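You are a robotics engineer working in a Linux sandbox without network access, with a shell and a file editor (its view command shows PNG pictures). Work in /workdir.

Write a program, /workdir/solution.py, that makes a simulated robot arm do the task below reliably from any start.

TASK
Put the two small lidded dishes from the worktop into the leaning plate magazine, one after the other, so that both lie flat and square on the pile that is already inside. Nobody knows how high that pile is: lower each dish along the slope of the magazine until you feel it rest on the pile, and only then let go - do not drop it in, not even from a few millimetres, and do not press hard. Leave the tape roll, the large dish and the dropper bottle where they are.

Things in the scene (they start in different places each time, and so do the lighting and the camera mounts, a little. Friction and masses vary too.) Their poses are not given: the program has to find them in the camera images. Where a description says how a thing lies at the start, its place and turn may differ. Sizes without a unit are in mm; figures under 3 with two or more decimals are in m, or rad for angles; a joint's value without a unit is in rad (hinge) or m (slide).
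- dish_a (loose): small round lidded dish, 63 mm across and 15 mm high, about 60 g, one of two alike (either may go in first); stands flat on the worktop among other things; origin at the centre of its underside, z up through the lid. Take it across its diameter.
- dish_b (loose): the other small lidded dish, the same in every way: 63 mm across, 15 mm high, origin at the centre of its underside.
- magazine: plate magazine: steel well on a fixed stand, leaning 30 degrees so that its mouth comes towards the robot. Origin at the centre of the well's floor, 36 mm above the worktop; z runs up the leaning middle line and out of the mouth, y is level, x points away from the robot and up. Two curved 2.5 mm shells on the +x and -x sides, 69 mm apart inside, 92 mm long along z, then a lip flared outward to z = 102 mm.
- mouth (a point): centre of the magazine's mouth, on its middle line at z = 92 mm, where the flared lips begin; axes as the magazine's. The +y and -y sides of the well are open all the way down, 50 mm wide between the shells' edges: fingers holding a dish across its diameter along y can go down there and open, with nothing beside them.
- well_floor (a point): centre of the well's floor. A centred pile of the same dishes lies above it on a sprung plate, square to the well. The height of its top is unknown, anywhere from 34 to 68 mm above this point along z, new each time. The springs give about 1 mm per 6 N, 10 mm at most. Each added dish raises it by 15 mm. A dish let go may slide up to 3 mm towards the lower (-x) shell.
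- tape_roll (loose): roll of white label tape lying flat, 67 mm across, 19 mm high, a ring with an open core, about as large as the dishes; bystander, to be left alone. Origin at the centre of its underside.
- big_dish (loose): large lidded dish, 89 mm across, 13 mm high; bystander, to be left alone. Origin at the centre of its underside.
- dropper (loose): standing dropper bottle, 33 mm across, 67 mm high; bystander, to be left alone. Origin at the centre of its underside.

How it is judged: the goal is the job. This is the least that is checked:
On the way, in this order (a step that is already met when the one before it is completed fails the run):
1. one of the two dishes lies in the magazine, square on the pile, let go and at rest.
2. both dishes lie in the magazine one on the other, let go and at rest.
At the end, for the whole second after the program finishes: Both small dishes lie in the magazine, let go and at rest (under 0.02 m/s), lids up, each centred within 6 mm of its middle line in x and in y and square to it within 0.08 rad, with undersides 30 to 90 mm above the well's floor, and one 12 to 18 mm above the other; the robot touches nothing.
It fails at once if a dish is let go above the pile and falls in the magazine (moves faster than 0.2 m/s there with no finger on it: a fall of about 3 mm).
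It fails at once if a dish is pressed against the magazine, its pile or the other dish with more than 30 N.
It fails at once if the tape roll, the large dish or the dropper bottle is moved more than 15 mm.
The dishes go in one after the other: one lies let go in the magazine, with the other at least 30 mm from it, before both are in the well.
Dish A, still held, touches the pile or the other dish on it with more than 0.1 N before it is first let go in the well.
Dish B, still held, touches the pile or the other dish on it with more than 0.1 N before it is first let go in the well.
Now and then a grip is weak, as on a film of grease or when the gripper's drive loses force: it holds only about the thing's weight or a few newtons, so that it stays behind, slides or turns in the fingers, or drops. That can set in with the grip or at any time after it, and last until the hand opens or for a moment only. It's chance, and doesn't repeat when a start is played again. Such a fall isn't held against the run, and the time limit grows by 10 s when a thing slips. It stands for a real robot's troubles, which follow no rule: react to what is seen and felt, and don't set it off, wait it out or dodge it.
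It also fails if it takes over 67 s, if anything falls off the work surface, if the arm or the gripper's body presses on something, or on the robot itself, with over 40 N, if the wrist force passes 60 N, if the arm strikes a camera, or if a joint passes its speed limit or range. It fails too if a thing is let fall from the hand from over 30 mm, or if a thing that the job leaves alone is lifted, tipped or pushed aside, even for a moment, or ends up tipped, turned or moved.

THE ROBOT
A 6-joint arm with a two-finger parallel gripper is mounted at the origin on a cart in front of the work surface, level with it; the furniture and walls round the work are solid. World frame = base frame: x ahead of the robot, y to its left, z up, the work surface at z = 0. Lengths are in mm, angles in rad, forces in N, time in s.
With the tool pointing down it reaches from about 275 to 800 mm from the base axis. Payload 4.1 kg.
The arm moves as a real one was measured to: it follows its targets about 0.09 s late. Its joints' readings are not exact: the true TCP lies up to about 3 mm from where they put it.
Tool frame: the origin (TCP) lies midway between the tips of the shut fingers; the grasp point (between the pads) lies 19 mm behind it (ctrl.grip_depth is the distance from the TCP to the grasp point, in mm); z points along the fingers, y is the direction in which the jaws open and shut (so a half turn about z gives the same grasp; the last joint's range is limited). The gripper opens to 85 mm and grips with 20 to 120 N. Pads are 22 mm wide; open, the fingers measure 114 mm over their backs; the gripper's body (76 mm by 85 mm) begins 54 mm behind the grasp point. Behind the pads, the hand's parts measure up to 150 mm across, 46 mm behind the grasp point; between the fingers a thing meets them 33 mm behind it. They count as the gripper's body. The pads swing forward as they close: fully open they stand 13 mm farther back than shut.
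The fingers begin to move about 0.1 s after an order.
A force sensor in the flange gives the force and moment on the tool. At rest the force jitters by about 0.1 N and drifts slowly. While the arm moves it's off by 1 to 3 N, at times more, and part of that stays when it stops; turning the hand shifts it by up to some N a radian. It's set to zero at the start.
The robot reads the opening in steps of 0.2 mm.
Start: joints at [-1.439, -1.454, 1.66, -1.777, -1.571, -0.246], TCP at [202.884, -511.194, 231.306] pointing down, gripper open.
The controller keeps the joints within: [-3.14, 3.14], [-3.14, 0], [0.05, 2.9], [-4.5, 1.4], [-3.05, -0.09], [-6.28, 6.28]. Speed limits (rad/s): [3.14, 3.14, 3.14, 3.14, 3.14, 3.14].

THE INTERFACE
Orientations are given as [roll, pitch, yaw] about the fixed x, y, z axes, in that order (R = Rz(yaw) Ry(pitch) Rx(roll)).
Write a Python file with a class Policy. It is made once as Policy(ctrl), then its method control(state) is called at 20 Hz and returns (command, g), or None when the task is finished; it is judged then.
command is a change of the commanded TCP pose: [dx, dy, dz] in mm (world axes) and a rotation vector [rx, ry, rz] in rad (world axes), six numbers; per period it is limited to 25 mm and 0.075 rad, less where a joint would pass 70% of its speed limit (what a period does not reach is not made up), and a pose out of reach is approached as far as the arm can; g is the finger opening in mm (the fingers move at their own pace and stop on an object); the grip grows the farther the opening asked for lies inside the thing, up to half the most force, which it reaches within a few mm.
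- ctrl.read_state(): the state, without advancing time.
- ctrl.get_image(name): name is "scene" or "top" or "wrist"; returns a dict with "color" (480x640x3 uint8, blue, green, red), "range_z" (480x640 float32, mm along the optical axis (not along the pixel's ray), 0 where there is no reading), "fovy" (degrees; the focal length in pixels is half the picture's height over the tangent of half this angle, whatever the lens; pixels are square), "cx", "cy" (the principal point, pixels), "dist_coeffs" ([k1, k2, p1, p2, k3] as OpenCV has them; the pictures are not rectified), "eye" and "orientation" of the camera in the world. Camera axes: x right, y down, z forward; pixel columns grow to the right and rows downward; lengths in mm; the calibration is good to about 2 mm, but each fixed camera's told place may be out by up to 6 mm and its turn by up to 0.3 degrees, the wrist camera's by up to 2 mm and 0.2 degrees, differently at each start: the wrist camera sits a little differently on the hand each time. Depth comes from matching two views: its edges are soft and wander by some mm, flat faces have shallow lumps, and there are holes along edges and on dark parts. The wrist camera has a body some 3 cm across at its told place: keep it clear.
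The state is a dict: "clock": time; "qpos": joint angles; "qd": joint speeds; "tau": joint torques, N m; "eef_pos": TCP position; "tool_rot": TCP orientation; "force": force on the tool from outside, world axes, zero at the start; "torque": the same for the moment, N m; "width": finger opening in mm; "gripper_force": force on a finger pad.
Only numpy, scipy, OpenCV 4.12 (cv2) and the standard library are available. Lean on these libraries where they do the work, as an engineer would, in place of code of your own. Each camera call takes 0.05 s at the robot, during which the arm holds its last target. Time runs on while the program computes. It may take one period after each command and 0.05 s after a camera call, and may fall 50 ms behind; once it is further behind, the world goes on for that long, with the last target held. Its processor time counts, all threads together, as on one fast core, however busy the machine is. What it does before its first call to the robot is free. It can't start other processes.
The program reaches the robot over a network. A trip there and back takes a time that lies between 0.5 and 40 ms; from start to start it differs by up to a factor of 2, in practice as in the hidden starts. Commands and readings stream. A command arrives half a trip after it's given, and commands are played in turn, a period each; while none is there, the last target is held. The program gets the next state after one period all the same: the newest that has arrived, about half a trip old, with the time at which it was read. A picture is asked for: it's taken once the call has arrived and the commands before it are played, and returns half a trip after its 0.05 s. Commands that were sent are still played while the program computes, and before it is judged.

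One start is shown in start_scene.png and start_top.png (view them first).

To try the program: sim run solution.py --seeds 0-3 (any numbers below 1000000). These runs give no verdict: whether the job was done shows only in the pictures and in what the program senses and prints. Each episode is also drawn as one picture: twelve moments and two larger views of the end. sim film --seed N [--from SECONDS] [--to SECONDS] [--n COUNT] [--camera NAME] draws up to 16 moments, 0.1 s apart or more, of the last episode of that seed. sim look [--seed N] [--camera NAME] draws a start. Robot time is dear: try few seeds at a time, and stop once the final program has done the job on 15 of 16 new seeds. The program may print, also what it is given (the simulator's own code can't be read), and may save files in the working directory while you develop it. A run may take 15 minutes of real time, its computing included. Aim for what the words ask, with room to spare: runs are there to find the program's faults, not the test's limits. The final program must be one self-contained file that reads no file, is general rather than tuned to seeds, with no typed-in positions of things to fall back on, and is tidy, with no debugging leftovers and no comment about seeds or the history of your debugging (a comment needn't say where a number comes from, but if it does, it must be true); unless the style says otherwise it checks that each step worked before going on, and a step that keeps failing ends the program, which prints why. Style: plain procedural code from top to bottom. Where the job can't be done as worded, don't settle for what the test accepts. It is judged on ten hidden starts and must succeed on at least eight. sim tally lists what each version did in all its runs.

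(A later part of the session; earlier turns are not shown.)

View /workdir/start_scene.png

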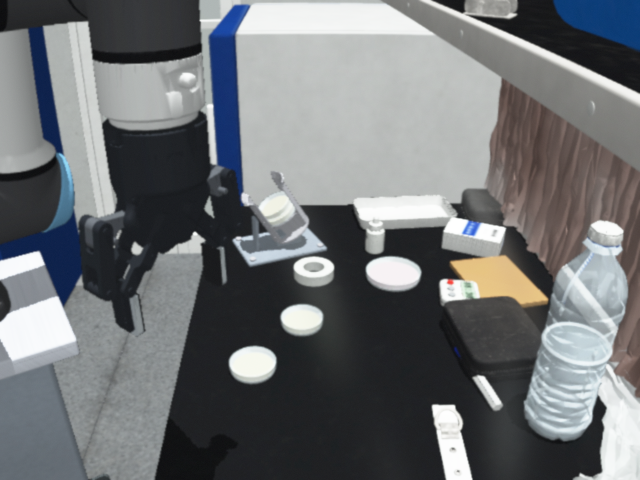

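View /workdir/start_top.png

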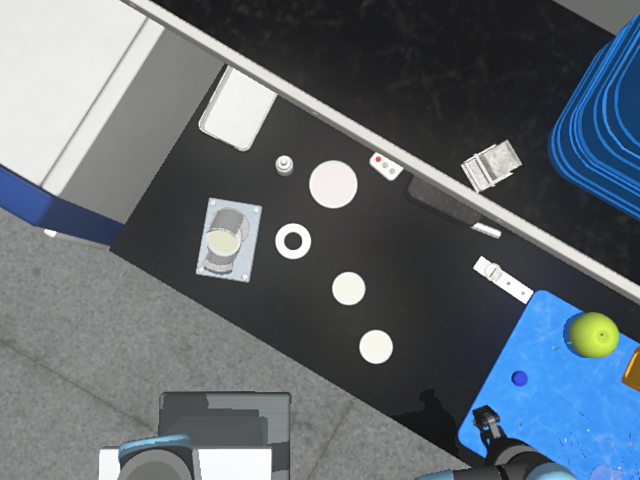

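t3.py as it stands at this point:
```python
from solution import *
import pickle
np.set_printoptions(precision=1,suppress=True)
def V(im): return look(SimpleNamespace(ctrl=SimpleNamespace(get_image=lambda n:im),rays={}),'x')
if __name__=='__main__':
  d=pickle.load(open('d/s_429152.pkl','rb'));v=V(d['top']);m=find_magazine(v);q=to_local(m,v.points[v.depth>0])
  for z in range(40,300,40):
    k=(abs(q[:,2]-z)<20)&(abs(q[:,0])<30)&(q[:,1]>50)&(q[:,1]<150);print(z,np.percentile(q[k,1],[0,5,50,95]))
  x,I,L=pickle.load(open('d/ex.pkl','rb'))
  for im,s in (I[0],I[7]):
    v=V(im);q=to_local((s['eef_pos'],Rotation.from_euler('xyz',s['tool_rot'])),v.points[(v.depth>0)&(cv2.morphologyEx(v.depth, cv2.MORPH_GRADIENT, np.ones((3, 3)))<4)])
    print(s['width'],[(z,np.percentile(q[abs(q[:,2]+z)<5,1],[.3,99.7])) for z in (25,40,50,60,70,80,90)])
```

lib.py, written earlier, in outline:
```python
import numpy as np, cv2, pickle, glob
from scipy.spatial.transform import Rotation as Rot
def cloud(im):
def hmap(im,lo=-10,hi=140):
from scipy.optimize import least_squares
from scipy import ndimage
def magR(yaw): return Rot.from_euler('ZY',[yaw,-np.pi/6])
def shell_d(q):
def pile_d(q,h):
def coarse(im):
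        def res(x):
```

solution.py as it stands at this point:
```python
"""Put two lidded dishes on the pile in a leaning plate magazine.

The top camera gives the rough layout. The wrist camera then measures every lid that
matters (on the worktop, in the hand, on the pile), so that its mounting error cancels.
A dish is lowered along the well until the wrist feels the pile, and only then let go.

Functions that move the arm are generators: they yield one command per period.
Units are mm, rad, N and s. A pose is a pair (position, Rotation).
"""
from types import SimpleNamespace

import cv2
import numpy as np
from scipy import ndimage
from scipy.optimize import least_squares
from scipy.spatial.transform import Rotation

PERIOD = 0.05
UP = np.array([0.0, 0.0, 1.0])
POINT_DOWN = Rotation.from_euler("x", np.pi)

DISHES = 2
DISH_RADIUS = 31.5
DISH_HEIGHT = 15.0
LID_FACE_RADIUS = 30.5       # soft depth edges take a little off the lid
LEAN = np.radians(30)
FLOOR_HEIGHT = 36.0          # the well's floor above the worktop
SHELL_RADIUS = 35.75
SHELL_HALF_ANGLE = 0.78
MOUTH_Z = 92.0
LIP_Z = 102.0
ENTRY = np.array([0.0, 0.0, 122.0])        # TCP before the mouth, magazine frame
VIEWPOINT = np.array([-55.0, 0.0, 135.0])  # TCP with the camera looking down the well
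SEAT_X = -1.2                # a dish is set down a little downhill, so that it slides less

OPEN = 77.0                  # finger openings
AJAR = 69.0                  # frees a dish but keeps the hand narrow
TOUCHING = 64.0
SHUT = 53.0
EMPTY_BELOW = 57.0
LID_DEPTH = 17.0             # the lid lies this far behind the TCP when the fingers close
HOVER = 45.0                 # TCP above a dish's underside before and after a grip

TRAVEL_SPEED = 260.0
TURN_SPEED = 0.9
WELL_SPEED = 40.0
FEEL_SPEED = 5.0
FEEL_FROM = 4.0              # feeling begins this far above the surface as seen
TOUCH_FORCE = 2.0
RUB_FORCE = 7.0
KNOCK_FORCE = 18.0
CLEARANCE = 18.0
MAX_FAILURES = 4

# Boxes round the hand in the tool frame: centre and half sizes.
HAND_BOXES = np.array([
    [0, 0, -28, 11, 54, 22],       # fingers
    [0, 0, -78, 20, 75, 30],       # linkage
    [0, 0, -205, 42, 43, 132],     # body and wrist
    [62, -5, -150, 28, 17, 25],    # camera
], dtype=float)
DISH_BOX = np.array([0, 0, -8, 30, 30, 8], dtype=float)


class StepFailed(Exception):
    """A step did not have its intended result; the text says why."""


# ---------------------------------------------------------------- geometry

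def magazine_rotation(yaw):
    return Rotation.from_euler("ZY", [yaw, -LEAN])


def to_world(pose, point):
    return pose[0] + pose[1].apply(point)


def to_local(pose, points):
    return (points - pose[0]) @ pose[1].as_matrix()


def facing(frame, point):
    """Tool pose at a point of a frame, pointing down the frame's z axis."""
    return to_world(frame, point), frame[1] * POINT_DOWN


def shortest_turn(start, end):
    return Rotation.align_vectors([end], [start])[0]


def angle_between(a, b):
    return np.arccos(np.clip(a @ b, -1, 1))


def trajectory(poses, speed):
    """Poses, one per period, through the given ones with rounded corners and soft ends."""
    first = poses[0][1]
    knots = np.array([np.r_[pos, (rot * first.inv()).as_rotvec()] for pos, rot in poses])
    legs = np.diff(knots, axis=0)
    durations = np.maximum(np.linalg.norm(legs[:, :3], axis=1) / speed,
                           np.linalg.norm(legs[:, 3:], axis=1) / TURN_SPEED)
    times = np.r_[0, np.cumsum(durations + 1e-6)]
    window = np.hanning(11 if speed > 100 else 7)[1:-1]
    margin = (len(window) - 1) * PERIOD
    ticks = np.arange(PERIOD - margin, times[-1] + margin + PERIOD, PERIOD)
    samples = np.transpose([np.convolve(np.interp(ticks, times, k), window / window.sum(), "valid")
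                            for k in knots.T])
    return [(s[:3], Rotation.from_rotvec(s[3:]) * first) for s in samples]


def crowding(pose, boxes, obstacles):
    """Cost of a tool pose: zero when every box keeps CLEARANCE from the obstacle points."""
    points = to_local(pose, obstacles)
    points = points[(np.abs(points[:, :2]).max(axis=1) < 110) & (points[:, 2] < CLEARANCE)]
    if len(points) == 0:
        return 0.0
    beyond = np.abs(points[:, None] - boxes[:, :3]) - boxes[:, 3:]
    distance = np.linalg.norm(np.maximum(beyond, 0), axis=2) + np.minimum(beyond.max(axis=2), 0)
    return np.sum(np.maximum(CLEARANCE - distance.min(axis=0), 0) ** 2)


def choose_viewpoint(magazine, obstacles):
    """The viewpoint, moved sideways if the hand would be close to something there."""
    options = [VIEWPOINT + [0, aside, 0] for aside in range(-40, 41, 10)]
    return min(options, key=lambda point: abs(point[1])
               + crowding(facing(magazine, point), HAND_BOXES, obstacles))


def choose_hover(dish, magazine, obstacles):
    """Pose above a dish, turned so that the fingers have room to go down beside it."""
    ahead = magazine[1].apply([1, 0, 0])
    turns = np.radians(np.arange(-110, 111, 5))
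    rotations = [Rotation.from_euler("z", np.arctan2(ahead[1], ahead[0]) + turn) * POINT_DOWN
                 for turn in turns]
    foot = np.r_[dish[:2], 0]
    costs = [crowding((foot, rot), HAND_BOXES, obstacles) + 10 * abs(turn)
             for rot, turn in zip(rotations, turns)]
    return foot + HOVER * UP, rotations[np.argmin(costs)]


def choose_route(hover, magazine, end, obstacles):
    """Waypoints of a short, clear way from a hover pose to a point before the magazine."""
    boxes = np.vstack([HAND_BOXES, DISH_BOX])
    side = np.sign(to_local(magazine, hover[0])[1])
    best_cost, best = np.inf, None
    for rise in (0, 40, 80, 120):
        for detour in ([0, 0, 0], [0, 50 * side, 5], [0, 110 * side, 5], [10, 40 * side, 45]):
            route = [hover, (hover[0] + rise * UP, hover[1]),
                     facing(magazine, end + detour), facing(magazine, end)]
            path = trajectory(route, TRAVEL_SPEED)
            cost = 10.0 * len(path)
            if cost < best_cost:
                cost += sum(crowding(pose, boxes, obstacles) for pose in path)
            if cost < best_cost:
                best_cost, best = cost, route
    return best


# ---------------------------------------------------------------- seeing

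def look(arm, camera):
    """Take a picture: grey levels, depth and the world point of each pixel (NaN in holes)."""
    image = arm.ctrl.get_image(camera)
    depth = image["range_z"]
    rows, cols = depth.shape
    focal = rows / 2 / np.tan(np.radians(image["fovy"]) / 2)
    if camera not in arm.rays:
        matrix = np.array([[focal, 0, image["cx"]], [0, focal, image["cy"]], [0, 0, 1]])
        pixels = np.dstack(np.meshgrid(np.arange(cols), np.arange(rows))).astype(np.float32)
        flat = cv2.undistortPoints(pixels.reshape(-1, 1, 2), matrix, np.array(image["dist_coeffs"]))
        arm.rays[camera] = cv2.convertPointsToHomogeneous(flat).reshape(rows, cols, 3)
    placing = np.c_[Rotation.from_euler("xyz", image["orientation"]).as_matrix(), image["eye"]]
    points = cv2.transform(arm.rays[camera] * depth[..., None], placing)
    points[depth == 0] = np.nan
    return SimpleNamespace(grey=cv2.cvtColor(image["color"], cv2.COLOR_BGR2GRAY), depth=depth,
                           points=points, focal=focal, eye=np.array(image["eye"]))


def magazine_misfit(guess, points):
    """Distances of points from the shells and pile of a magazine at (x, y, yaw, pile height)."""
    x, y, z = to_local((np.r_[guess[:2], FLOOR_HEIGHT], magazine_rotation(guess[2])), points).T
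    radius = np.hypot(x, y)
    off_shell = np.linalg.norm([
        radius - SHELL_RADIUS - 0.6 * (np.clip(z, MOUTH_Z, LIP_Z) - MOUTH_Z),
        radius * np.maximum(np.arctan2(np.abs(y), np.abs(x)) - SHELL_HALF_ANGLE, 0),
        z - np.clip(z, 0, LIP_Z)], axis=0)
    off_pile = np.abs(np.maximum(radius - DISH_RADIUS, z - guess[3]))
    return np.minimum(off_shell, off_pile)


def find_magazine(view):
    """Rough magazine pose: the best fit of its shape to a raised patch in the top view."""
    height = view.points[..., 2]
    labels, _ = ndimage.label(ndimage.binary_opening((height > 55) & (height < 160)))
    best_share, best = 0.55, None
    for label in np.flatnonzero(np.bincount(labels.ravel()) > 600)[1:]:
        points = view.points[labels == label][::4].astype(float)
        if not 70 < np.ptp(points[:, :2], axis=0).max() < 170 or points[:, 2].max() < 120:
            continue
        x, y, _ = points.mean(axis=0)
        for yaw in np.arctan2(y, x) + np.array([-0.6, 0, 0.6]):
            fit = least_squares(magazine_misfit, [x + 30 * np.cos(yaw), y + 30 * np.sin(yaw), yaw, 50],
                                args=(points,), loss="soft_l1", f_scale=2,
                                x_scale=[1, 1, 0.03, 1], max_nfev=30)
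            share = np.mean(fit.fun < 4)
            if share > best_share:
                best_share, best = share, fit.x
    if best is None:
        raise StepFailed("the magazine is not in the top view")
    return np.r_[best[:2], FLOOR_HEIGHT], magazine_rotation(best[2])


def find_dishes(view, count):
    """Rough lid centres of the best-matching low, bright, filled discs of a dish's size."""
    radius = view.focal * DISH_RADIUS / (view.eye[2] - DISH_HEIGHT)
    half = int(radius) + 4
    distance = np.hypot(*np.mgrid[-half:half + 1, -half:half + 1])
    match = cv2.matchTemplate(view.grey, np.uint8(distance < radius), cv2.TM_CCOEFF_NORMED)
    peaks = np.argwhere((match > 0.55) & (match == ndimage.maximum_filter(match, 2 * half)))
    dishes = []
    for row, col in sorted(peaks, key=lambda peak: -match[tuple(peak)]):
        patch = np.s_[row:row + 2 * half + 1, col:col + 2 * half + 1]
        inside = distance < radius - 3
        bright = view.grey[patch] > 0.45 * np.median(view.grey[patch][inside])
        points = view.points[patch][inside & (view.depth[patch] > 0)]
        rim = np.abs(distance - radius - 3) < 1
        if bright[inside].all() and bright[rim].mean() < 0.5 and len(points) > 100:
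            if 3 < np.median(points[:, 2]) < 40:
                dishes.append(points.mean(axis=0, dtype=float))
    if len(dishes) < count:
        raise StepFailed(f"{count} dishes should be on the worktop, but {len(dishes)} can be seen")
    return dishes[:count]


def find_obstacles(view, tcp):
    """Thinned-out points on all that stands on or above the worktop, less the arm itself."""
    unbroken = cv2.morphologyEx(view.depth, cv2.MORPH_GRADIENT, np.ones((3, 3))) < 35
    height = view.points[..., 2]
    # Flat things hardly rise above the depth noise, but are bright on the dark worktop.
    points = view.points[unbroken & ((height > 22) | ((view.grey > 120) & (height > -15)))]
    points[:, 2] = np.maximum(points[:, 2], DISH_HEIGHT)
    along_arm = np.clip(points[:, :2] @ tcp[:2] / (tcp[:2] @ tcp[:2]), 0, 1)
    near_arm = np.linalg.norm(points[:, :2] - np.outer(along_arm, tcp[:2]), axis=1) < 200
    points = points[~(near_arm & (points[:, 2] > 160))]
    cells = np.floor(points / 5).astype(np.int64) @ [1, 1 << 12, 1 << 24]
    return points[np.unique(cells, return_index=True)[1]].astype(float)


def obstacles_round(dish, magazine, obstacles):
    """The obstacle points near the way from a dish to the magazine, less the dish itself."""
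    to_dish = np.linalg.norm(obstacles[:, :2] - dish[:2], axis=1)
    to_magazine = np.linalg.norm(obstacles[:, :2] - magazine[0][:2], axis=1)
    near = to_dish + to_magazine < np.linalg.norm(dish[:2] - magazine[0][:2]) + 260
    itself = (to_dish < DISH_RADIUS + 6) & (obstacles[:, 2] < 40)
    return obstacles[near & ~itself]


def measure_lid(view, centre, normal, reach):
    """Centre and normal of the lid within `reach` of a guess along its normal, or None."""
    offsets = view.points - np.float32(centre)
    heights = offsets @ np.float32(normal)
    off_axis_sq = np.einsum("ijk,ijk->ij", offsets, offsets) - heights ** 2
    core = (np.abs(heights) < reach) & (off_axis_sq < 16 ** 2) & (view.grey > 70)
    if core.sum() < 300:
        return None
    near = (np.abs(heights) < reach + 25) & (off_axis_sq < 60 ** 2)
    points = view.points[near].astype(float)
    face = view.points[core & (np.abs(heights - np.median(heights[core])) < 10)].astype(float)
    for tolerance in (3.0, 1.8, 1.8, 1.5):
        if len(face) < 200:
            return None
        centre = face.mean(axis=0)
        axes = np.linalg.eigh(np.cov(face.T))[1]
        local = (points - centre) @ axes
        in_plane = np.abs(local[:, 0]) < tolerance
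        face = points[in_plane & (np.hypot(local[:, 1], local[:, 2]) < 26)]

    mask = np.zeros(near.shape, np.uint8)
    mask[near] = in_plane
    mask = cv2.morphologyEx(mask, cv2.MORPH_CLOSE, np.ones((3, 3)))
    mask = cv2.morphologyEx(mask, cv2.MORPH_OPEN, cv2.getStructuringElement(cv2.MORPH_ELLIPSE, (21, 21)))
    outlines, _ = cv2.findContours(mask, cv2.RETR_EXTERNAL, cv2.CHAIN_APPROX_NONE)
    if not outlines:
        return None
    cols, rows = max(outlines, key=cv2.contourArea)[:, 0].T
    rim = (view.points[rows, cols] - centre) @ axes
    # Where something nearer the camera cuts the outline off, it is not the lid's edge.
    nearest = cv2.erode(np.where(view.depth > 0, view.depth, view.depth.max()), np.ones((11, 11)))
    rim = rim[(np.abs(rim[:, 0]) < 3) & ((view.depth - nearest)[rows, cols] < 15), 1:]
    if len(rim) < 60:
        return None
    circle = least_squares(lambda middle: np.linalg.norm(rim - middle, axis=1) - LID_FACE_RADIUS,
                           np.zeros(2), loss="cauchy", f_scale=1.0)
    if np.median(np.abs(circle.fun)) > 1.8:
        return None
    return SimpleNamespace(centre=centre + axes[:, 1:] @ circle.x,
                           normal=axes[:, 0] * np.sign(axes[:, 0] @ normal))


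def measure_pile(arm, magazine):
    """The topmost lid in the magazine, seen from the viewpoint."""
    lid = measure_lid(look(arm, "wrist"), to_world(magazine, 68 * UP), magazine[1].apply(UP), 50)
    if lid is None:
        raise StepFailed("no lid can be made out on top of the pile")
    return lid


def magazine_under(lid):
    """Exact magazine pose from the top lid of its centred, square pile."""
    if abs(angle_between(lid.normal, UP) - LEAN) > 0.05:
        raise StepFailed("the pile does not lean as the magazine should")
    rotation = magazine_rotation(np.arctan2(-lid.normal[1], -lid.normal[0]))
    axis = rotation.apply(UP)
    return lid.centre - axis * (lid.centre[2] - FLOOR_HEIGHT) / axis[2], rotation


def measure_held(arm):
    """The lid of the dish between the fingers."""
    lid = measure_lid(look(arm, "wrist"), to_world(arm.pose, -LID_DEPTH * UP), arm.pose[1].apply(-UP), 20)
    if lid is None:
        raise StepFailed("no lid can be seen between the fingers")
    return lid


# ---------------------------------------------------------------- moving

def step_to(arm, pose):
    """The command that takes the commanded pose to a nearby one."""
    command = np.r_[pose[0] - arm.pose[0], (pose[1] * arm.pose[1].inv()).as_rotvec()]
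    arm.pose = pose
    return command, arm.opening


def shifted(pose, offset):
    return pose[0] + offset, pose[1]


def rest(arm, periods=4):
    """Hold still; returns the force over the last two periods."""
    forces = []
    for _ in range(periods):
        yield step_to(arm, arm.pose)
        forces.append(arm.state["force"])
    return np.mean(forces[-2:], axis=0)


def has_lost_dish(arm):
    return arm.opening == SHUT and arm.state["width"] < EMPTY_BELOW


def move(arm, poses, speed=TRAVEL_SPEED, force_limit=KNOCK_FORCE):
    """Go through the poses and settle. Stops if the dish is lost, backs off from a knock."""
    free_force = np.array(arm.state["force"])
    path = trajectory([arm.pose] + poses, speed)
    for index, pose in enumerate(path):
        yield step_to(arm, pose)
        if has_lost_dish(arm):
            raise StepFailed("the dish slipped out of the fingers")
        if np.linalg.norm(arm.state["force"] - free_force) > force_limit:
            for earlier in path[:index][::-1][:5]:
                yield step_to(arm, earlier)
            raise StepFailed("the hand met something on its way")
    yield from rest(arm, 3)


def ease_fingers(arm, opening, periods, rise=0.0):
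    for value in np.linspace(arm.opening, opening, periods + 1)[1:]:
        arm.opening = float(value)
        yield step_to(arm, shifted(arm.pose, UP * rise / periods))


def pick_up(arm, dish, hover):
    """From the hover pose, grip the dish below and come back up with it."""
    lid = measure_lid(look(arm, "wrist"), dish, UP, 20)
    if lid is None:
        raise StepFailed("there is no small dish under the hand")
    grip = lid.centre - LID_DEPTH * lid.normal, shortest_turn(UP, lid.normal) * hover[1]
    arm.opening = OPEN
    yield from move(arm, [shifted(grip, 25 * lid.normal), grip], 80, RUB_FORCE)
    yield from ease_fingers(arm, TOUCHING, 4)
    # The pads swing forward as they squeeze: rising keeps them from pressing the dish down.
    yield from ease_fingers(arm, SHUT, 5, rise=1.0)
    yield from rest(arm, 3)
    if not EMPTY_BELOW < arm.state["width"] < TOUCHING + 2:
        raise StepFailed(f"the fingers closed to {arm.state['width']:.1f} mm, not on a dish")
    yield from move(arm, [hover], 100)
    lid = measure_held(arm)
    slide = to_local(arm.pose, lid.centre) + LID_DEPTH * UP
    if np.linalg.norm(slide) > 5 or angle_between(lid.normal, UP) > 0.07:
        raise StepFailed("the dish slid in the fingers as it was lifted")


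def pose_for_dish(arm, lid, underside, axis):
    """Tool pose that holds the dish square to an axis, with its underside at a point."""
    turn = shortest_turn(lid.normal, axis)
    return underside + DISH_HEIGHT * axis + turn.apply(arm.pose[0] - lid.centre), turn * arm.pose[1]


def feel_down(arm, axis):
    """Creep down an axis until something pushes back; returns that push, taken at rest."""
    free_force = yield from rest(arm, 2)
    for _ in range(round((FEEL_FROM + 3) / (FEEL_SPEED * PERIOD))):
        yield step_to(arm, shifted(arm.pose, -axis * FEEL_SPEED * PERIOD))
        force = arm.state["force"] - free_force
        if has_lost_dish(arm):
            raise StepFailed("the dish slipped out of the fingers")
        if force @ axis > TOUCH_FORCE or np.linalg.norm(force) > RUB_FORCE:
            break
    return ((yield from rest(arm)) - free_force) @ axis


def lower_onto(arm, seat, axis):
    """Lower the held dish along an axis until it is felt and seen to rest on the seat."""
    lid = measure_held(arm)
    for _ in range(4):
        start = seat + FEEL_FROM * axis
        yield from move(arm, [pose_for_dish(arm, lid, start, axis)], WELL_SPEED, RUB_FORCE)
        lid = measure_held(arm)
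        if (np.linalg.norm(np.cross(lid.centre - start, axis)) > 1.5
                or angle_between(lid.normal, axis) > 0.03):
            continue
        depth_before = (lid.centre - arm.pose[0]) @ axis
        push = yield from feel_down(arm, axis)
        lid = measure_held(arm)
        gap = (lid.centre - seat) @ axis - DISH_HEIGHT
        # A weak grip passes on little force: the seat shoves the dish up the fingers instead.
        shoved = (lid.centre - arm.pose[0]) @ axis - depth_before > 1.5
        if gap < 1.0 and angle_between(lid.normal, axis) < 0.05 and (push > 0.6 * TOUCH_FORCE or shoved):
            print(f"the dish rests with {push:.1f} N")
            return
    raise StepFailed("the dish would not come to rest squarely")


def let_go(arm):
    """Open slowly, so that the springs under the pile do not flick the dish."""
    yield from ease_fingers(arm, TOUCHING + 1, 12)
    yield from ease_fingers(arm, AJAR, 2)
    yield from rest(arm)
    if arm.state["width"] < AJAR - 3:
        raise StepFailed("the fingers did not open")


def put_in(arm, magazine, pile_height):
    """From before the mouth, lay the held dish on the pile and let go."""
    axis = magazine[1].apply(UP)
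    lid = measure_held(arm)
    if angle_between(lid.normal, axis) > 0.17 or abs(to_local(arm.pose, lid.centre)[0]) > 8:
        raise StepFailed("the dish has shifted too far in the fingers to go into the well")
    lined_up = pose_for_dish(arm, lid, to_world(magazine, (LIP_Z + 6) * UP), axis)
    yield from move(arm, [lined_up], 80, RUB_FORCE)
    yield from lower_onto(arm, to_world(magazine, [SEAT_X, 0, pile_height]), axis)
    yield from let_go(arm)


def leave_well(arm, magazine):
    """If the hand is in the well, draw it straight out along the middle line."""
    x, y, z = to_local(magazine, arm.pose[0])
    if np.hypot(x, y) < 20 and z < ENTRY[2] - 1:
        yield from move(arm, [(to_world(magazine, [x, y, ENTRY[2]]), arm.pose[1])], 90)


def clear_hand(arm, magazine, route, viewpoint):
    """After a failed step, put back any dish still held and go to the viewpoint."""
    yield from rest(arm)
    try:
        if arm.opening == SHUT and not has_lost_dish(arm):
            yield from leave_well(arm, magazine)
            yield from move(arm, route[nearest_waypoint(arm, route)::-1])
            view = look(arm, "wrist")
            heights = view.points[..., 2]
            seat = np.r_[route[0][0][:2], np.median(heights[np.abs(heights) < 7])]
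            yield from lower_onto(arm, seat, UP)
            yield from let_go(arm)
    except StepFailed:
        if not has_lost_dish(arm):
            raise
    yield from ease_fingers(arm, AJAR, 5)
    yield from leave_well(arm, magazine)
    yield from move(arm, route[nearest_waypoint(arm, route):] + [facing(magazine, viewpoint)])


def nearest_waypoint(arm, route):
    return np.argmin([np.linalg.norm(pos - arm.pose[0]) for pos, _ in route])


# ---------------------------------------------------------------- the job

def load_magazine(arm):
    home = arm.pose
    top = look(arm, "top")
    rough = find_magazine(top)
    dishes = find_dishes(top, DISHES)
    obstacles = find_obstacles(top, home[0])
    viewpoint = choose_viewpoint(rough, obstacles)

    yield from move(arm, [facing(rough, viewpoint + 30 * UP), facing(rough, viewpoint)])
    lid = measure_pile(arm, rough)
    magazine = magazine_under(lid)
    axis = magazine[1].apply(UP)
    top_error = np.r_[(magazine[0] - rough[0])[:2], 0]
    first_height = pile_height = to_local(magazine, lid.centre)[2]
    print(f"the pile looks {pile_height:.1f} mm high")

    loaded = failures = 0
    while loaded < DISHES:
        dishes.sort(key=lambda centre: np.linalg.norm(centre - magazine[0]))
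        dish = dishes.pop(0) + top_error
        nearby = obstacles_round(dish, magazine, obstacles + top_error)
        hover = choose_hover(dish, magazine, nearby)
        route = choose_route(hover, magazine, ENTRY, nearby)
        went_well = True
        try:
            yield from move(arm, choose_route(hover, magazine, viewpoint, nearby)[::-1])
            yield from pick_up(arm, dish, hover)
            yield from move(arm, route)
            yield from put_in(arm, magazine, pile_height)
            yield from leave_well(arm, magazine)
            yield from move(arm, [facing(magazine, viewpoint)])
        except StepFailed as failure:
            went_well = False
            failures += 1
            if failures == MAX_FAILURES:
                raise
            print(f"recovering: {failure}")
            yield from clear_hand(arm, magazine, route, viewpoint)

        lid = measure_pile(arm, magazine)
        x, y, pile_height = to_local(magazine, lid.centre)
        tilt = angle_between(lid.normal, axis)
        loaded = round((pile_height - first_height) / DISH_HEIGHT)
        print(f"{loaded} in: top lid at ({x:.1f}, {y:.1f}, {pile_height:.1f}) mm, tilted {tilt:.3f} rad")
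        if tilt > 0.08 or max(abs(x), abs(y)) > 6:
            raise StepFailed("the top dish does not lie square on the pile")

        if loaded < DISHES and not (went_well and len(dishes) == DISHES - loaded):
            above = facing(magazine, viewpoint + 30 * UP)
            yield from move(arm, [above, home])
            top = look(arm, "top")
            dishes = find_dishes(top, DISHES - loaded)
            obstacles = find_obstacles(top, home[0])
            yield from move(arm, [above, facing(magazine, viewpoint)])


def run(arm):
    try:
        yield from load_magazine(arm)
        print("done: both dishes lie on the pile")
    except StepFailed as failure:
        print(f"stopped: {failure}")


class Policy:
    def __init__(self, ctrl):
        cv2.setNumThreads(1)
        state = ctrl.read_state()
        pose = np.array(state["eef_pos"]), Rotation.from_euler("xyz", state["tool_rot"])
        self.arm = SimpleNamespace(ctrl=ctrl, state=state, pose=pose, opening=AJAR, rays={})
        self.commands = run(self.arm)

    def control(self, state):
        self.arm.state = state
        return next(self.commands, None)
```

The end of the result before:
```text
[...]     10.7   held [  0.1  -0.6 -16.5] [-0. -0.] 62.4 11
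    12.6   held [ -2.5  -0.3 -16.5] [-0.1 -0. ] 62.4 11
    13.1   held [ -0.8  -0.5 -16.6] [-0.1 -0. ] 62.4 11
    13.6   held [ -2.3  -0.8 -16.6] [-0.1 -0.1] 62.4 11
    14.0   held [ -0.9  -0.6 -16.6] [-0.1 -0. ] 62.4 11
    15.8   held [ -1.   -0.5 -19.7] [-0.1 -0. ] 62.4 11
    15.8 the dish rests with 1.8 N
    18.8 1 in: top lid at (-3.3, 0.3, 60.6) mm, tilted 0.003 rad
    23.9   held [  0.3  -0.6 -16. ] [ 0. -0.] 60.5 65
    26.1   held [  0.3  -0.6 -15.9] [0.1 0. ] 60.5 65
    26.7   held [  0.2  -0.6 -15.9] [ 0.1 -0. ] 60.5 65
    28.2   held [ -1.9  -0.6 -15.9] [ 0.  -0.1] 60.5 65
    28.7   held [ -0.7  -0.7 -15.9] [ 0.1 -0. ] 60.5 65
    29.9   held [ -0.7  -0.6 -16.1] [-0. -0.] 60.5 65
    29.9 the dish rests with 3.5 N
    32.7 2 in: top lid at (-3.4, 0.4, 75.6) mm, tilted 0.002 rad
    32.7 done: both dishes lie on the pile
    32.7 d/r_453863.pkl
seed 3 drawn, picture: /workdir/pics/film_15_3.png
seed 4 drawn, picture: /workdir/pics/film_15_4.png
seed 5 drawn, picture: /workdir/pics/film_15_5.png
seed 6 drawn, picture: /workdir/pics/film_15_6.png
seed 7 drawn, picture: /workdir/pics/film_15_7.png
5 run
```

```bash
cd /workdir; cat > t6.py <<'E'
from t3 import *
import solution as S,sys
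T=[];ls=S.least_squares
def spy(f,x0,**k):
    r=ls(f,x0,**k);l=sys._getframe(1).f_locals;v=l['view']
    img=np.zeros((480,480,3),'u1')
    def dr(P,c,rad):
        for a in to_local(pose,P):
            if np.isfinite(a).all(): cv2.circle(img,(int(240+6*a[1]),int(240-6*a[0])),rad,c)
    dr(l['points'][l['in_plane']],(120,120,120),0);dr(v.points[l['rows'],l['cols']],(0,0,255),1);dr(l['centre']+l['rim']@l['axes'][:,1:].T,(0,255,0),1)
    cv2.circle(img,(240,240),183,(255,100,0));T.append(img);return r
S.least_squares=spy
I,L=pickle.load(open('d/r_453863.pkl','rb'))
for k in (4,5,6,7,8,9,10,16):
    n,im,s=I[k];pose=(s['eef_pos'],Rotation.from_euler('xyz',s['tool_rot']));arm=SimpleNamespace(ctrl=SimpleNamespace(get_image=lambda n:im),rays={},pose=pose)
    c=[l for l in L if l['clock']<s['clock']][-1]['cmd']
    print(to_local(pose,measure_held(arm).centre),to_local(pose,c),to_local(pose,im['eye']))
cv2.imwrite('a.png',np.vstack([np.hstack(T[:4]),np.hstack(T[4:])]))
E
python3 t6.py
```

View /workdir/a.png

```text
[  0.3  -0.5 -16.6] [ 0.1  0.  -0.1] [  72.9   -5.5 -143.1]
[  0.3  -0.6 -16.6] [ 0.1 -0.  -0.1] [  72.9   -5.5 -143.1]
[ -2.4  -0.3 -16.6] [ 0.1 -0.  -0.1] [  72.9   -5.5 -143.1]
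[ -0.7  -0.5 -16.6] [ 0.1 -0.  -0. ] [  72.9   -5.5 -143.1]
[ -2.2  -0.8 -16.6] [ 0.1  0.  -0. ] [  72.9   -5.5 -143.1]
[ -0.8  -0.6 -16.6] [ 0.1  0.  -0. ] [  72.9   -5.5 -143.1]
[ -1.   -0.4 -19.6] [-0.1  0.   0.1] [  72.9   -5.5 -143.1]
[ -1.8  -0.6 -16. ] [ 0.1 -0.  -0.1] [  72.9   -5.5 -143.1]
```

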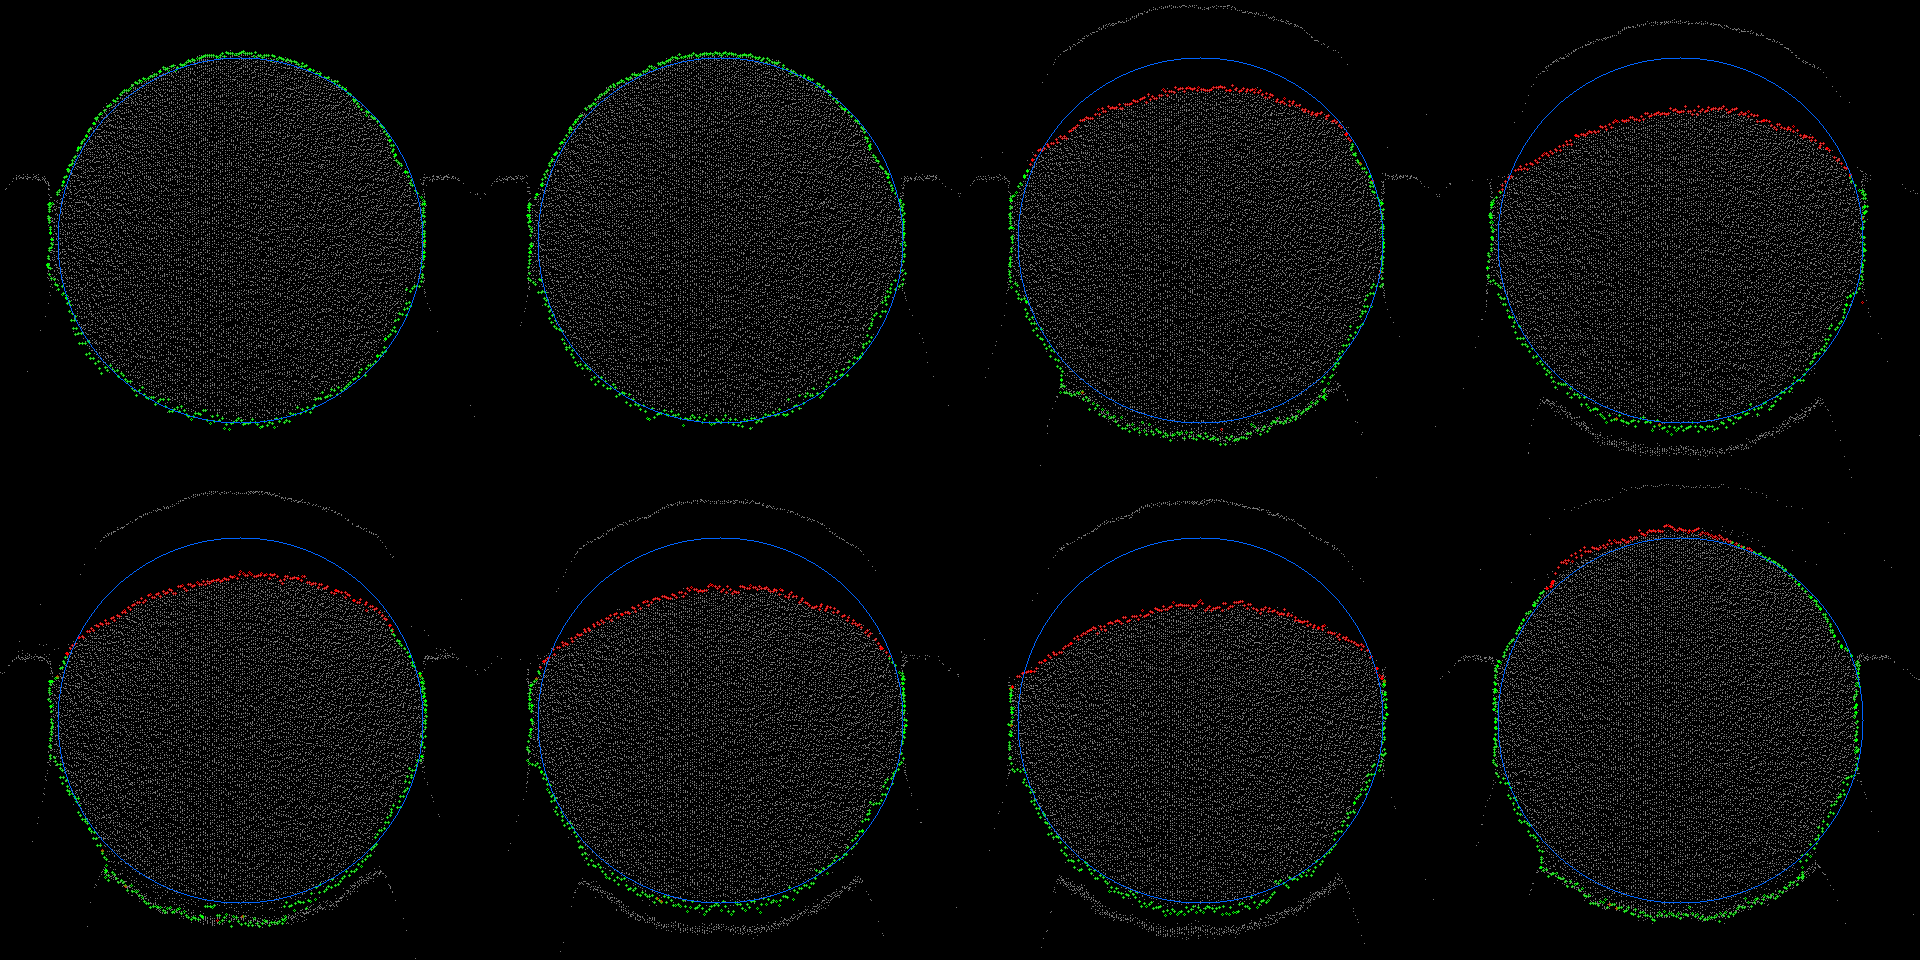

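```bash
cd /workdir; cat > p.py <<'E'
s=open('solution.py').read()
def r(a,b):
    global s
    assert s.count(a)==1,(a,s.count(a));s=s.replace(a,b)
r('''        if (np.linalg.norm(np.cross(lid.centre - start, axis)) > 1.5
''','''        # In the depth image a lid merges with a shell beside it: only a large shift is real.
        if (np.linalg.norm(np.cross(lid.centre - start, axis)) > 3.5
''')
r('''def measure_pile(arm, magazine):''','''def worktop_height(view):
    heights = view.points[..., 2]
    return float(np.median(heights[np.abs(heights) < 7]))


def measure_pile(view, magazine):''')
r('measure_lid(look(arm, "wrist"), to_world(magazine','measure_lid(view, to_world(magazine')
r("def magazine_under(lid):","def magazine_under(lid, worktop):")
r("lid.centre[2] - FLOOR_HEIGHT","lid.centre[2] - worktop - FLOOR_HEIGHT")
r('''    lid = measure_pile(arm, rough)
    magazine = magazine_under(lid)
''','''    view = look(arm, "wrist")
    lid = measure_pile(view, rough)
    magazine = magazine_under(lid, worktop_height(view))
''')
r("measure_pile(arm, magazine)",'measure_pile(look(arm, "wrist"), magazine)')
r('''            view = look(arm, "wrist")
            heights = view.points[..., 2]
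            seat = np.r_[route[0][0][:2], np.median(heights[np.abs(heights) < 7])]
''','''            seat = np.r_[route[0][0][:2], worktop_height(look(arm, "wrist"))]
''')
open('solution.py','w').write(s)
E
python3 p.py; cat solution.py tail.py > dbg.py; cat > go.sh <<'E'
sim run $1 --seeds $2 | grep -v drawn | grep -vP 'held \[.* -1[56]\.\d? ?\] \[ ?-?0\.\d? +-?0\.\d? ?\] 60\.\d 6\d'
E
bash go.sh dbg.py 8-19
```

```text
seed 8: ran (27.17 s, 0.08 s of it while the program computed)
  peaks (forces smoothed over 0.04 s; joint_speed as a share of its limit): {'wrist_N': 9.68, 'joint_speed': 0.26}
  printed:
    2.8 the pile looks 63.6 mm high
    11.6 the dish rests with 3.9 N
    14.3 1 in: top lid at (-3.3, 0.2, 78.7) mm, tilted 0.002 rad
    23.2 the dish rests with 4.4 N
    25.8 2 in: top lid at (-3.5, 0.2, 93.8) mm, tilted 0.002 rad
    25.8 done: both dishes lie on the pile
    25.8 d/r_428024.pkl
seed 9: ran (28.58 s, 0.07 s of it while the program computed)
  peaks (forces smoothed over 0.04 s; joint_speed as a share of its limit): {'wrist_N': 9.92, 'joint_speed': 0.27}
  printed:
    3.0 the pile looks 58.1 mm high
    10.3   held [ -3.1   1.1 -13.6] [2.6 0. ] 60.0 65
    10.9   held [ -2.7   0.9 -13.1] [2.7 0. ] 60.0 65
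    12.1   held [ -2.6   0.8 -13.3] [2.4 0.1] 60.0 65
    12.1 the dish rests with 4.1 N
    14.9 1 in: top lid at (-3.5, 0.4, 73.1) mm, tilted 0.005 rad
    19.1   held [  0.2   0.8 -16.6] [-0. -0.] 62.2 14
    21.0   held [  0.1   0.8 -16.6] [0.1 0. ] 62.2 14
    21.6   held [  0.    0.8 -16.5] [0.1 0. ] 62.2 14
    22.8   held [ -0.2   0.7 -16.6] [0.1 0.1] 62.2 14
    24.5   held [ -0.3   0.7 -19.4] [-0.1  0.1] 62.4 14
    24.5 the dish rests with 1.3 N
    27.2 2 in: top lid at (-3.7, 0.2, 88.2) mm, tilted 0.004 rad
    27.2 done: both dishes lie on the pile
    27.2 d/r_426753.pkl
seed 10: ran (29.39 s, 0.08 s of it while the program computed)
  peaks (forces smoothed over 0.04 s; joint_speed as a share of its limit): {'wrist_N': 9.06, 'joint_speed': 0.28}
  printed:
    2.8 the pile looks 51.1 mm high
    12.5 the dish rests with 4.0 N
    15.4 1 in: top lid at (-3.2, 0.8, 66.2) mm, tilted 0.002 rad
    25.3 the dish rests with 4.3 N
    28.0 2 in: top lid at (-3.5, 0.5, 81.2) mm, tilted 0.000 rad
    28.0 done: both dishes lie on the pile
    28.0 d/r_441764.pkl
seed 11: ran (1.35 s)
  peaks (forces smoothed over 0.04 s; joint_speed as a share of its limit): {'wrist_N': 0.02, 'joint_speed': 0.0}
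  printed:
    0.0 stopped: the magazine is not in the top view
    0.0 d/r_430070.pkl
seed 12: ran (30.34 s, 0.25 s of it while the program computed)
  peaks (forces smoothed over 0.04 s; joint_speed as a share of its limit): {'wrist_N': 6.31, 'joint_speed': 0.25}
  printed:
    3.3 the pile looks 45.9 mm high
    13.2 the dish rests with 3.6 N
    16.1 1 in: top lid at (-3.5, 0.6, 60.9) mm, tilted 0.002 rad
    26.2 the dish rests with 3.3 N
    29.0 2 in: top lid at (-3.7, 0.7, 75.9) mm, tilted 0.001 rad
    29.0 done: both dishes lie on the pile
    29.0 d/r_433742.pkl
seed 13: ran (1.35 s)
  peaks (forces smoothed over 0.04 s; joint_speed as a share of its limit): {'wrist_N': 0.02, 'joint_speed': 0.0}
  printed:
    0.0 stopped: the magazine is not in the top view
    0.0 d/r_452911.pkl
seed 14: ran (27.52 s, 0.12 s of it while the program computed)
  peaks (forces smoothed over 0.04 s; joint_speed as a share of its limit): {'wrist_N': 6.8, 'joint_speed': 0.3}
  printed:
    3.0 the pile looks 55.9 mm high
    11.7 the dish rests with 3.8 N
    14.6 1 in: top lid at (-3.6, 0.3, 70.9) mm, tilted 0.005 rad
    23.5 the dish rests with 4.1 N
    26.2 2 in: top lid at (-3.7, 0.3, 86.0) mm, tilted 0.004 rad
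    26.2 done: both dishes lie on the pile
    26.2 d/r_428898.pkl
seed 15: ran (28.22 s, 0.16 s of it while the program computed)
  peaks (forces smoothed over 0.04 s; joint_speed as a share of its limit): {'wrist_N': 9.6, 'joint_speed': 0.28}
  printed:
    2.9 the pile looks 53.2 mm high
    12.3 the dish rests with 3.5 N
    15.2 1 in: top lid at (-3.3, 0.6, 68.3) mm, tilted 0.003 rad
    24.1 the dish rests with 3.5 N
    26.8 2 in: top lid at (-3.5, 0.9, 83.2) mm, tilted 0.003 rad
    26.8 done: both dishes lie on the pile
    26.8 d/r_432660.pkl
seed 16: ran (27.43 s, 0.12 s of it while the program computed)
  peaks (forces smoothed over 0.04 s; joint_speed as a share of its limit): {'wrist_N': 7.87, 'joint_speed': 0.32}
  printed:
    2.6 the pile looks 55.0 mm high
    6.5   held [  0.3  -0.4 -16.6] [0. 0.] 62.1 18
    8.0   held [  0.2  -0.4 -16.5] [0.1 0.1] 62.1 18
    8.6   held [  0.2  -0.4 -16.5] [0.1 0. ] 62.1 18
    10.2   held [ -2.3  -0.4 -16.5] [ 0.1 -0. ] 62.1 18
    11.5   held [ -2.7  -0.2 -17. ] [ 0. -0.] 62.1 18
    11.5 the dish rests with 2.0 N
    14.4 1 in: top lid at (-3.4, 0.3, 69.9) mm, tilted 0.001 rad
    23.4 the dish rests with 3.3 N
    26.1 2 in: top lid at (-3.3, 0.5, 84.9) mm, tilted 0.002 rad
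    26.1 done: both dishes lie on the pile
    26.1 d/r_426607.pkl
seed 17: ran (1.35 s)
  peaks (forces smoothed over 0.04 s; joint_speed as a share of its limit): {'wrist_N': 0.02, 'joint_speed': 0.0}
  printed:
    0.0 stopped: the magazine is not in the top view
    0.0 d/r_449820.pkl
seed 18: ran (29.57 s, 0.68 s of it while the program computed)
  peaks (forces smoothed over 0.04 s; joint_speed as a share of its limit): {'wrist_N': 8.22, 'joint_speed': 0.26}
  printed:
    3.4 the pile looks 67.0 mm high
    10.3   held [  0.1   0.4 -16.5] [0. 0.] 62.2 14
    11.6   held [ -0.2   0.3 -16.6] [ 0. -0.] 62.2 14
    13.2   held [ -0.2   0.3 -18.5] [-0.1  0.1] 62.4 14
    13.2 the dish rests with 1.9 N
    15.9 1 in: top lid at (-3.4, 0.5, 82.2) mm, tilted 0.004 rad
    25.6 the dish rests with 3.5 N
    28.2 2 in: top lid at (-3.3, 0.4, 97.1) mm, tilted 0.002 rad
    28.2 done: both dishes lie on the pile
    28.2 d/r_423663.pkl
seed 19: ran (1.35 s)
  peaks (forces smoothed over 0.04 s; joint_speed as a share of its limit): {'wrist_N': 0.02, 'joint_speed': 0.0}
  printed:
    0.0 stopped: the magazine is not in the top view
    0.0 d/r_434175.pkl
12 run
```

```bash
cd /workdir; cat > t7.py <<'E'
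from t3 import *
T=[]
for f in (430070,452911,449820,434175):
    im=pickle.load(open('d/r_%d.pkl'%f,'rb'))[0][0][1];v=V(im);h=v.points[...,2]
    m=ndimage.binary_opening((h>55)&(h<160));L,_=ndimage.label(m)
    for l in np.flatnonzero(np.bincount(L.ravel())>300)[1:]:
        p=v.points[L==l];print(f,len(p),p.mean(0),np.ptp(p,axis=0),p[:,2].max())
    import lib
    T.append(cv2.resize(np.vstack([lib.hmap(im)[150:310,140:320],cv2.cvtColor(np.uint8(m)*255,8)[150:310,140:320]]),None,fx=2.5,fy=2.5,interpolation=0))
cv2.imwrite('a.png',np.hstack(T))
E
python3 t7.py
```

View /workdir/a.png

```text
430070 3837 [693.   61.2 109.6] [337.4 230.  104.9] 159.96721
430070 963 [526.1 -32.5  83.3] [68.5 71.3 72.4] 127.40983
430070 615 [481.1   8.9  80.8] [55.2 55.  48.1] 103.12309
430070 1421 [ 363.4 -747.6   71.5] [76.5 79.5 32. ] 87.24699
452911 3811 [704.4  63.5 109.9] [331.  228.6 104.8] 159.92099
452911 948 [553.3 -36.6  86. ] [67.1 65.5 74.6] 129.73714
452911 611 [504.4   1.2  78.8] [58.  59.2 51.4] 106.37729
452911 1398 [ 375.8 -745.5   72.1] [74.  74.1 31.7] 86.67506
449820 3836 [694.7  64.4 109.1] [333.8 228.7 104.9] 159.95152
449820 919 [546.  -17.   83.5] [66.2 69.4 72.8] 127.80769
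449820 502 [489.8  14.5  79.6] [52.1 52.1 49. ] 104.13901
449820 1292 [ 365.1 -747.9   70.2] [72.  74.9 29.5] 84.558334
434175 3832 [695.8  75.  111. ] [335.9 238.9 104.9] 159.97354
434175 861 [572.3 -13.   81.4] [64.4 68.1 65.8] 120.76657
434175 354 [524.7  34.9  75.5] [40.3 47.4 40.7] 95.76243
434175 1166 [ 377.1 -746.1   64.6] [73.1 71.  20.3] 75.36827
```

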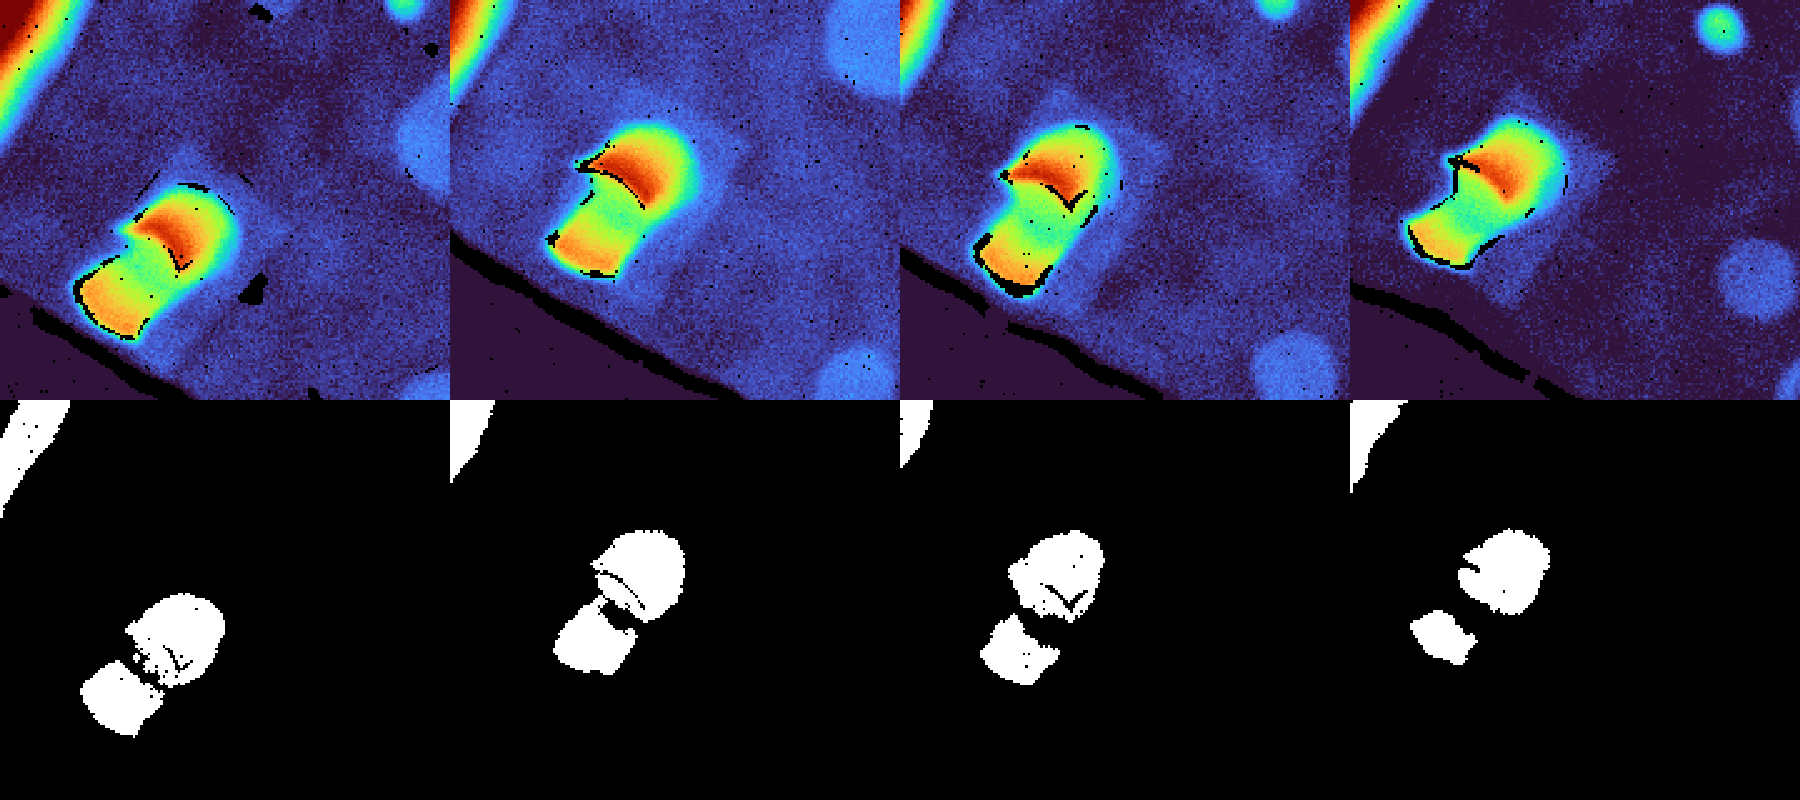

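```bash
cd /workdir; cat > p.py <<'E'
s=open('solution.py').read()
def r(a,b,n=1):
    global s
    assert s.count(a)==n,(a,s.count(a));s=s.replace(a,b)
r('top = look(arm, "top")','top = look_from_top(arm)',2)
r('''def worktop_height(view):
    heights = view.points[..., 2]
    return float(np.median(heights[np.abs(heights) < 7]))


''','')
r('''def magazine_misfit(''','''def worktop_height(view):
    """Height at which a camera, with its errors, sees the dark worktop."""
    heights = view.points[..., 2]
    return float(np.median(heights[(np.abs(heights) < 20) & (view.grey < 90)]))


def look_from_top(arm):
    view = look(arm, "top")
    view.points[..., 2] -= worktop_height(view)
    return view


def magazine_misfit(''')
r("ndimage.binary_opening((height > 55) & (height < 160))","(height > 35) & (height < 160)")
r("view.points[labels == label][::4].astype(float)","view.points[labels == label].astype(float)")
r('''< 170 or points[:, 2].max() < 120:
            continue
''','''< 200 or points[:, 2].max() < 105:
            continue
        points = points[points[:, 2] > 55][::4]
''')
r("best_share, best = 0.55","best_share, best = 0.5")
r("if 3 < np.median(points[:, 2]) < 40:","if 0 < np.median(points[:, 2]) < 40:")
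open('solution.py','w').write(s)
E
python3 p.py; cat > t8.py <<'E'
from t3 import *
import glob,solution as S
ls=S.least_squares;sh=[]
def spy(*a,**k):
    r=ls(*a,**k);sh.append(round(float(np.mean(r.fun<4)),2));return r
S.least_squares=spy
for f in sorted(glob.glob('d/r_*')):
    I=pickle.load(open(f,'rb'))[0];arm=SimpleNamespace(ctrl=SimpleNamespace(get_image=lambda n:I[0][1]),rays={});sh.clear()
    v=look_from_top(arm);r=find_magazine(v);D=find_dishes(v,2);o=[f,round(worktop_height(V(I[0][1])),1),list(sh),np.array(D)[:,2],np.percentile(v.grey[abs(v.points[...,2])<3],[50,80])]
    try: o+=['EXTRA',find_dishes(v,3)[2]]
    except StepFailed: pass
    if len(I)>1:
        w=V(I[1][1]);m=magazine_under(measure_pile(w,r),worktop_height(w));o+=[m[0]-r[0],np.degrees((m[1]*r[1].inv()).as_rotvec()[2]).round(1)]
    print(*o)
E
python3 t8.py; cat solution.py tail.py > dbg.py; bash go.sh dbg.py 11,13,17,19
```

```text
d/r_423663.pkl -3.8 [0.33, 0.27, 0.21, 0.65, 0.79, 0.79] [13.  13.4] [38. 40.] [-3.7 -3.2  1.5] 4.8
d/r_426607.pkl 1.5 [0.81, 0.81, 0.81] [15.4 15.5] [41. 43.] [2.4 3.2 1.6] -3.8
d/r_426753.pkl 0.9 [0.78, 0.78, 0.78] [13.9 14.5] [41. 43.] [-6.8 -4.5  2. ] 0.3
d/r_428024.pkl 1.4 [0.79, 0.79, 0.79] [14.5 14.1] [44. 46.] [0.6 0.9 0.8] 3.4
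d/r_428898.pkl 5.2 [0.31, 0.23, 0.23, 0.78, 0.78, 0.78] [13.1 14.2] [37. 39.] [ 1.8 -7.2  0.9] -1.2
d/r_429152.pkl 2.2 [0.65, 0.65, 0.65] [16.  15.6] [44. 46.] [ 1.8 -2.   0.9] -1.8
d/r_430070.pkl -3.6 [0.56, 0.44, 0.39, 0.77, 0.77, 0.77] [16.3 15.8] [38. 40.]
d/r_432660.pkl -0.5 [0.8, 0.8, 0.8] [15.2 15.9] [57. 62.] [ 1.8 -2.9  2.5] -0.9
d/r_433742.pkl 1.5 [0.72, 0.72, 0.72] [15.2 15.4] [39. 41.] [-0.6 -1.9  3. ] 0.3
d/r_434175.pkl -10.1 [0.76, 0.76, 0.76] [16.1 14.6] [45. 51.]
d/r_436932.pkl 3.8 [0.79, 0.79, 0.79] [14.  15.4] [56. 63.] [-0.4  2.1  3.1] 4.0
d/r_438815.pkl -0.6 [0.75, 0.75, 0.74] [14.2 14.8] [39. 41.] [-6.7 -3.5  1. ] -0.4
d/r_441764.pkl 1.7 [0.73, 0.73, 0.73] [13.  15.8] [47. 54.] [-1.7 -0.4 -0. ] 0.1
d/r_449820.pkl -4.6 [0.82, 0.82, 0.82] [14.1 13.5] [50. 54.]
d/r_452543.pkl -0.8 [0.79, 0.79, 0.79] [13.8 13.7] [38. 40.] [ 3.5 -5.   1. ] 3.6
d/r_452767.pkl 3.6 [0.79, 0.79, 0.79] [13.6 14.6] [41. 42.] [-4.9  0.5  0.7] 0.8
d/r_452911.pkl -1.0 [0.78, 0.78, 0.78] [15.7 12.6] [50. 56.]
d/r_453863.pkl -0.1 [0.21, 0.11, 0.32, 0.8, 0.8, 0.8] [12.3 16.8] [41. 44.] [-0.5  1.9  1.4] -3.8
d/r_454065.pkl 1.2 [0.77, 0.77, 0.77] [12.7 13.4] [40. 42.] [-0.3  7.5  3.2] 1.4
d/r_454733.pkl -0.4 [0.79, 0.8, 0.79] [14. 13.] [45. 46.] [ 6.7  2.3 -0.6] 5.5
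seed 11: ran (30.39 s, 0.08 s of it while the program computed)
  peaks (forces smoothed over 0.04 s; joint_speed as a share of its limit): {'wrist_N': 9.59, 'joint_speed': 0.31}
  printed:
    3.2 the pile looks 38.7 mm high
    13.0 the dish rests with 3.8 N
    16.1 1 in: top lid at (-3.5, 0.4, 53.8) mm, tilted 0.005 rad
    26.1 the dish rests with 4.2 N
    29.0 2 in: top lid at (-3.6, 0.5, 68.7) mm, tilted 0.003 rad
    29.0 done: both dishes lie on the pile
    29.0 d/r_430070.pkl
seed 13: ran (30.39 s, 0.13 s of it while the program computed)
  peaks (forces smoothed over 0.04 s; joint_speed as a share of its limit): {'wrist_N': 10.95, 'joint_speed': 0.29}
  printed:
    3.1 the pile looks 36.1 mm high
    12.8 the dish rests with 4.5 N
    15.9 1 in: top lid at (-3.3, 0.5, 51.1) mm, tilted 0.004 rad
    26.1 the dish rests with 3.7 N
    29.0 2 in: top lid at (-3.5, 0.5, 66.1) mm, tilted 0.004 rad
    29.0 done: both dishes lie on the pile
    29.0 d/r_452911.pkl
seed 17: ran (42.3 s, 0.13 s of it while the program computed)
  peaks (forces smoothed over 0.04 s; joint_speed as a share of its limit): {'wrist_N': 10.45, 'joint_speed': 0.29}
  printed:
    3.1 the pile looks 41.0 mm high
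    12.8 the dish rests with 8.8 N
    15.9 1 in: top lid at (-3.4, 0.4, 55.9) mm, tilted 0.003 rad
    19.7 recovering: the dish slipped out of the fingers
    22.3 1 in: top lid at (-3.4, 0.4, 55.9) mm, tilted 0.002 rad
    38.0 the dish rests with 11.0 N
    41.0 2 in: top lid at (-3.5, 0.3, 70.9) mm, tilted 0.003 rad
    41.0 done: both dishes lie on the pile
    41.0 d/r_449820.pkl
seed 19: ran (30.72 s, 0.19 s of it while the program computed)
  peaks (forces smoothed over 0.04 s; joint_speed as a share of its limit): {'wrist_N': 7.41, 'joint_speed': 0.28}
  printed:
    3.3 the pile looks 44.5 mm high
    12.9 the dish rests with 3.5 N
    15.9 1 in: top lid at (-3.3, 0.3, 59.6) mm, tilted 0.001 rad
    26.5 the dish rests with 3.3 N
    29.4 2 in: top lid at (-3.4, 0.5, 74.6) mm, tilted 0.002 rad
    29.4 done: both dishes lie on the pile
    29.4 d/r_434175.pkl
4 run
```

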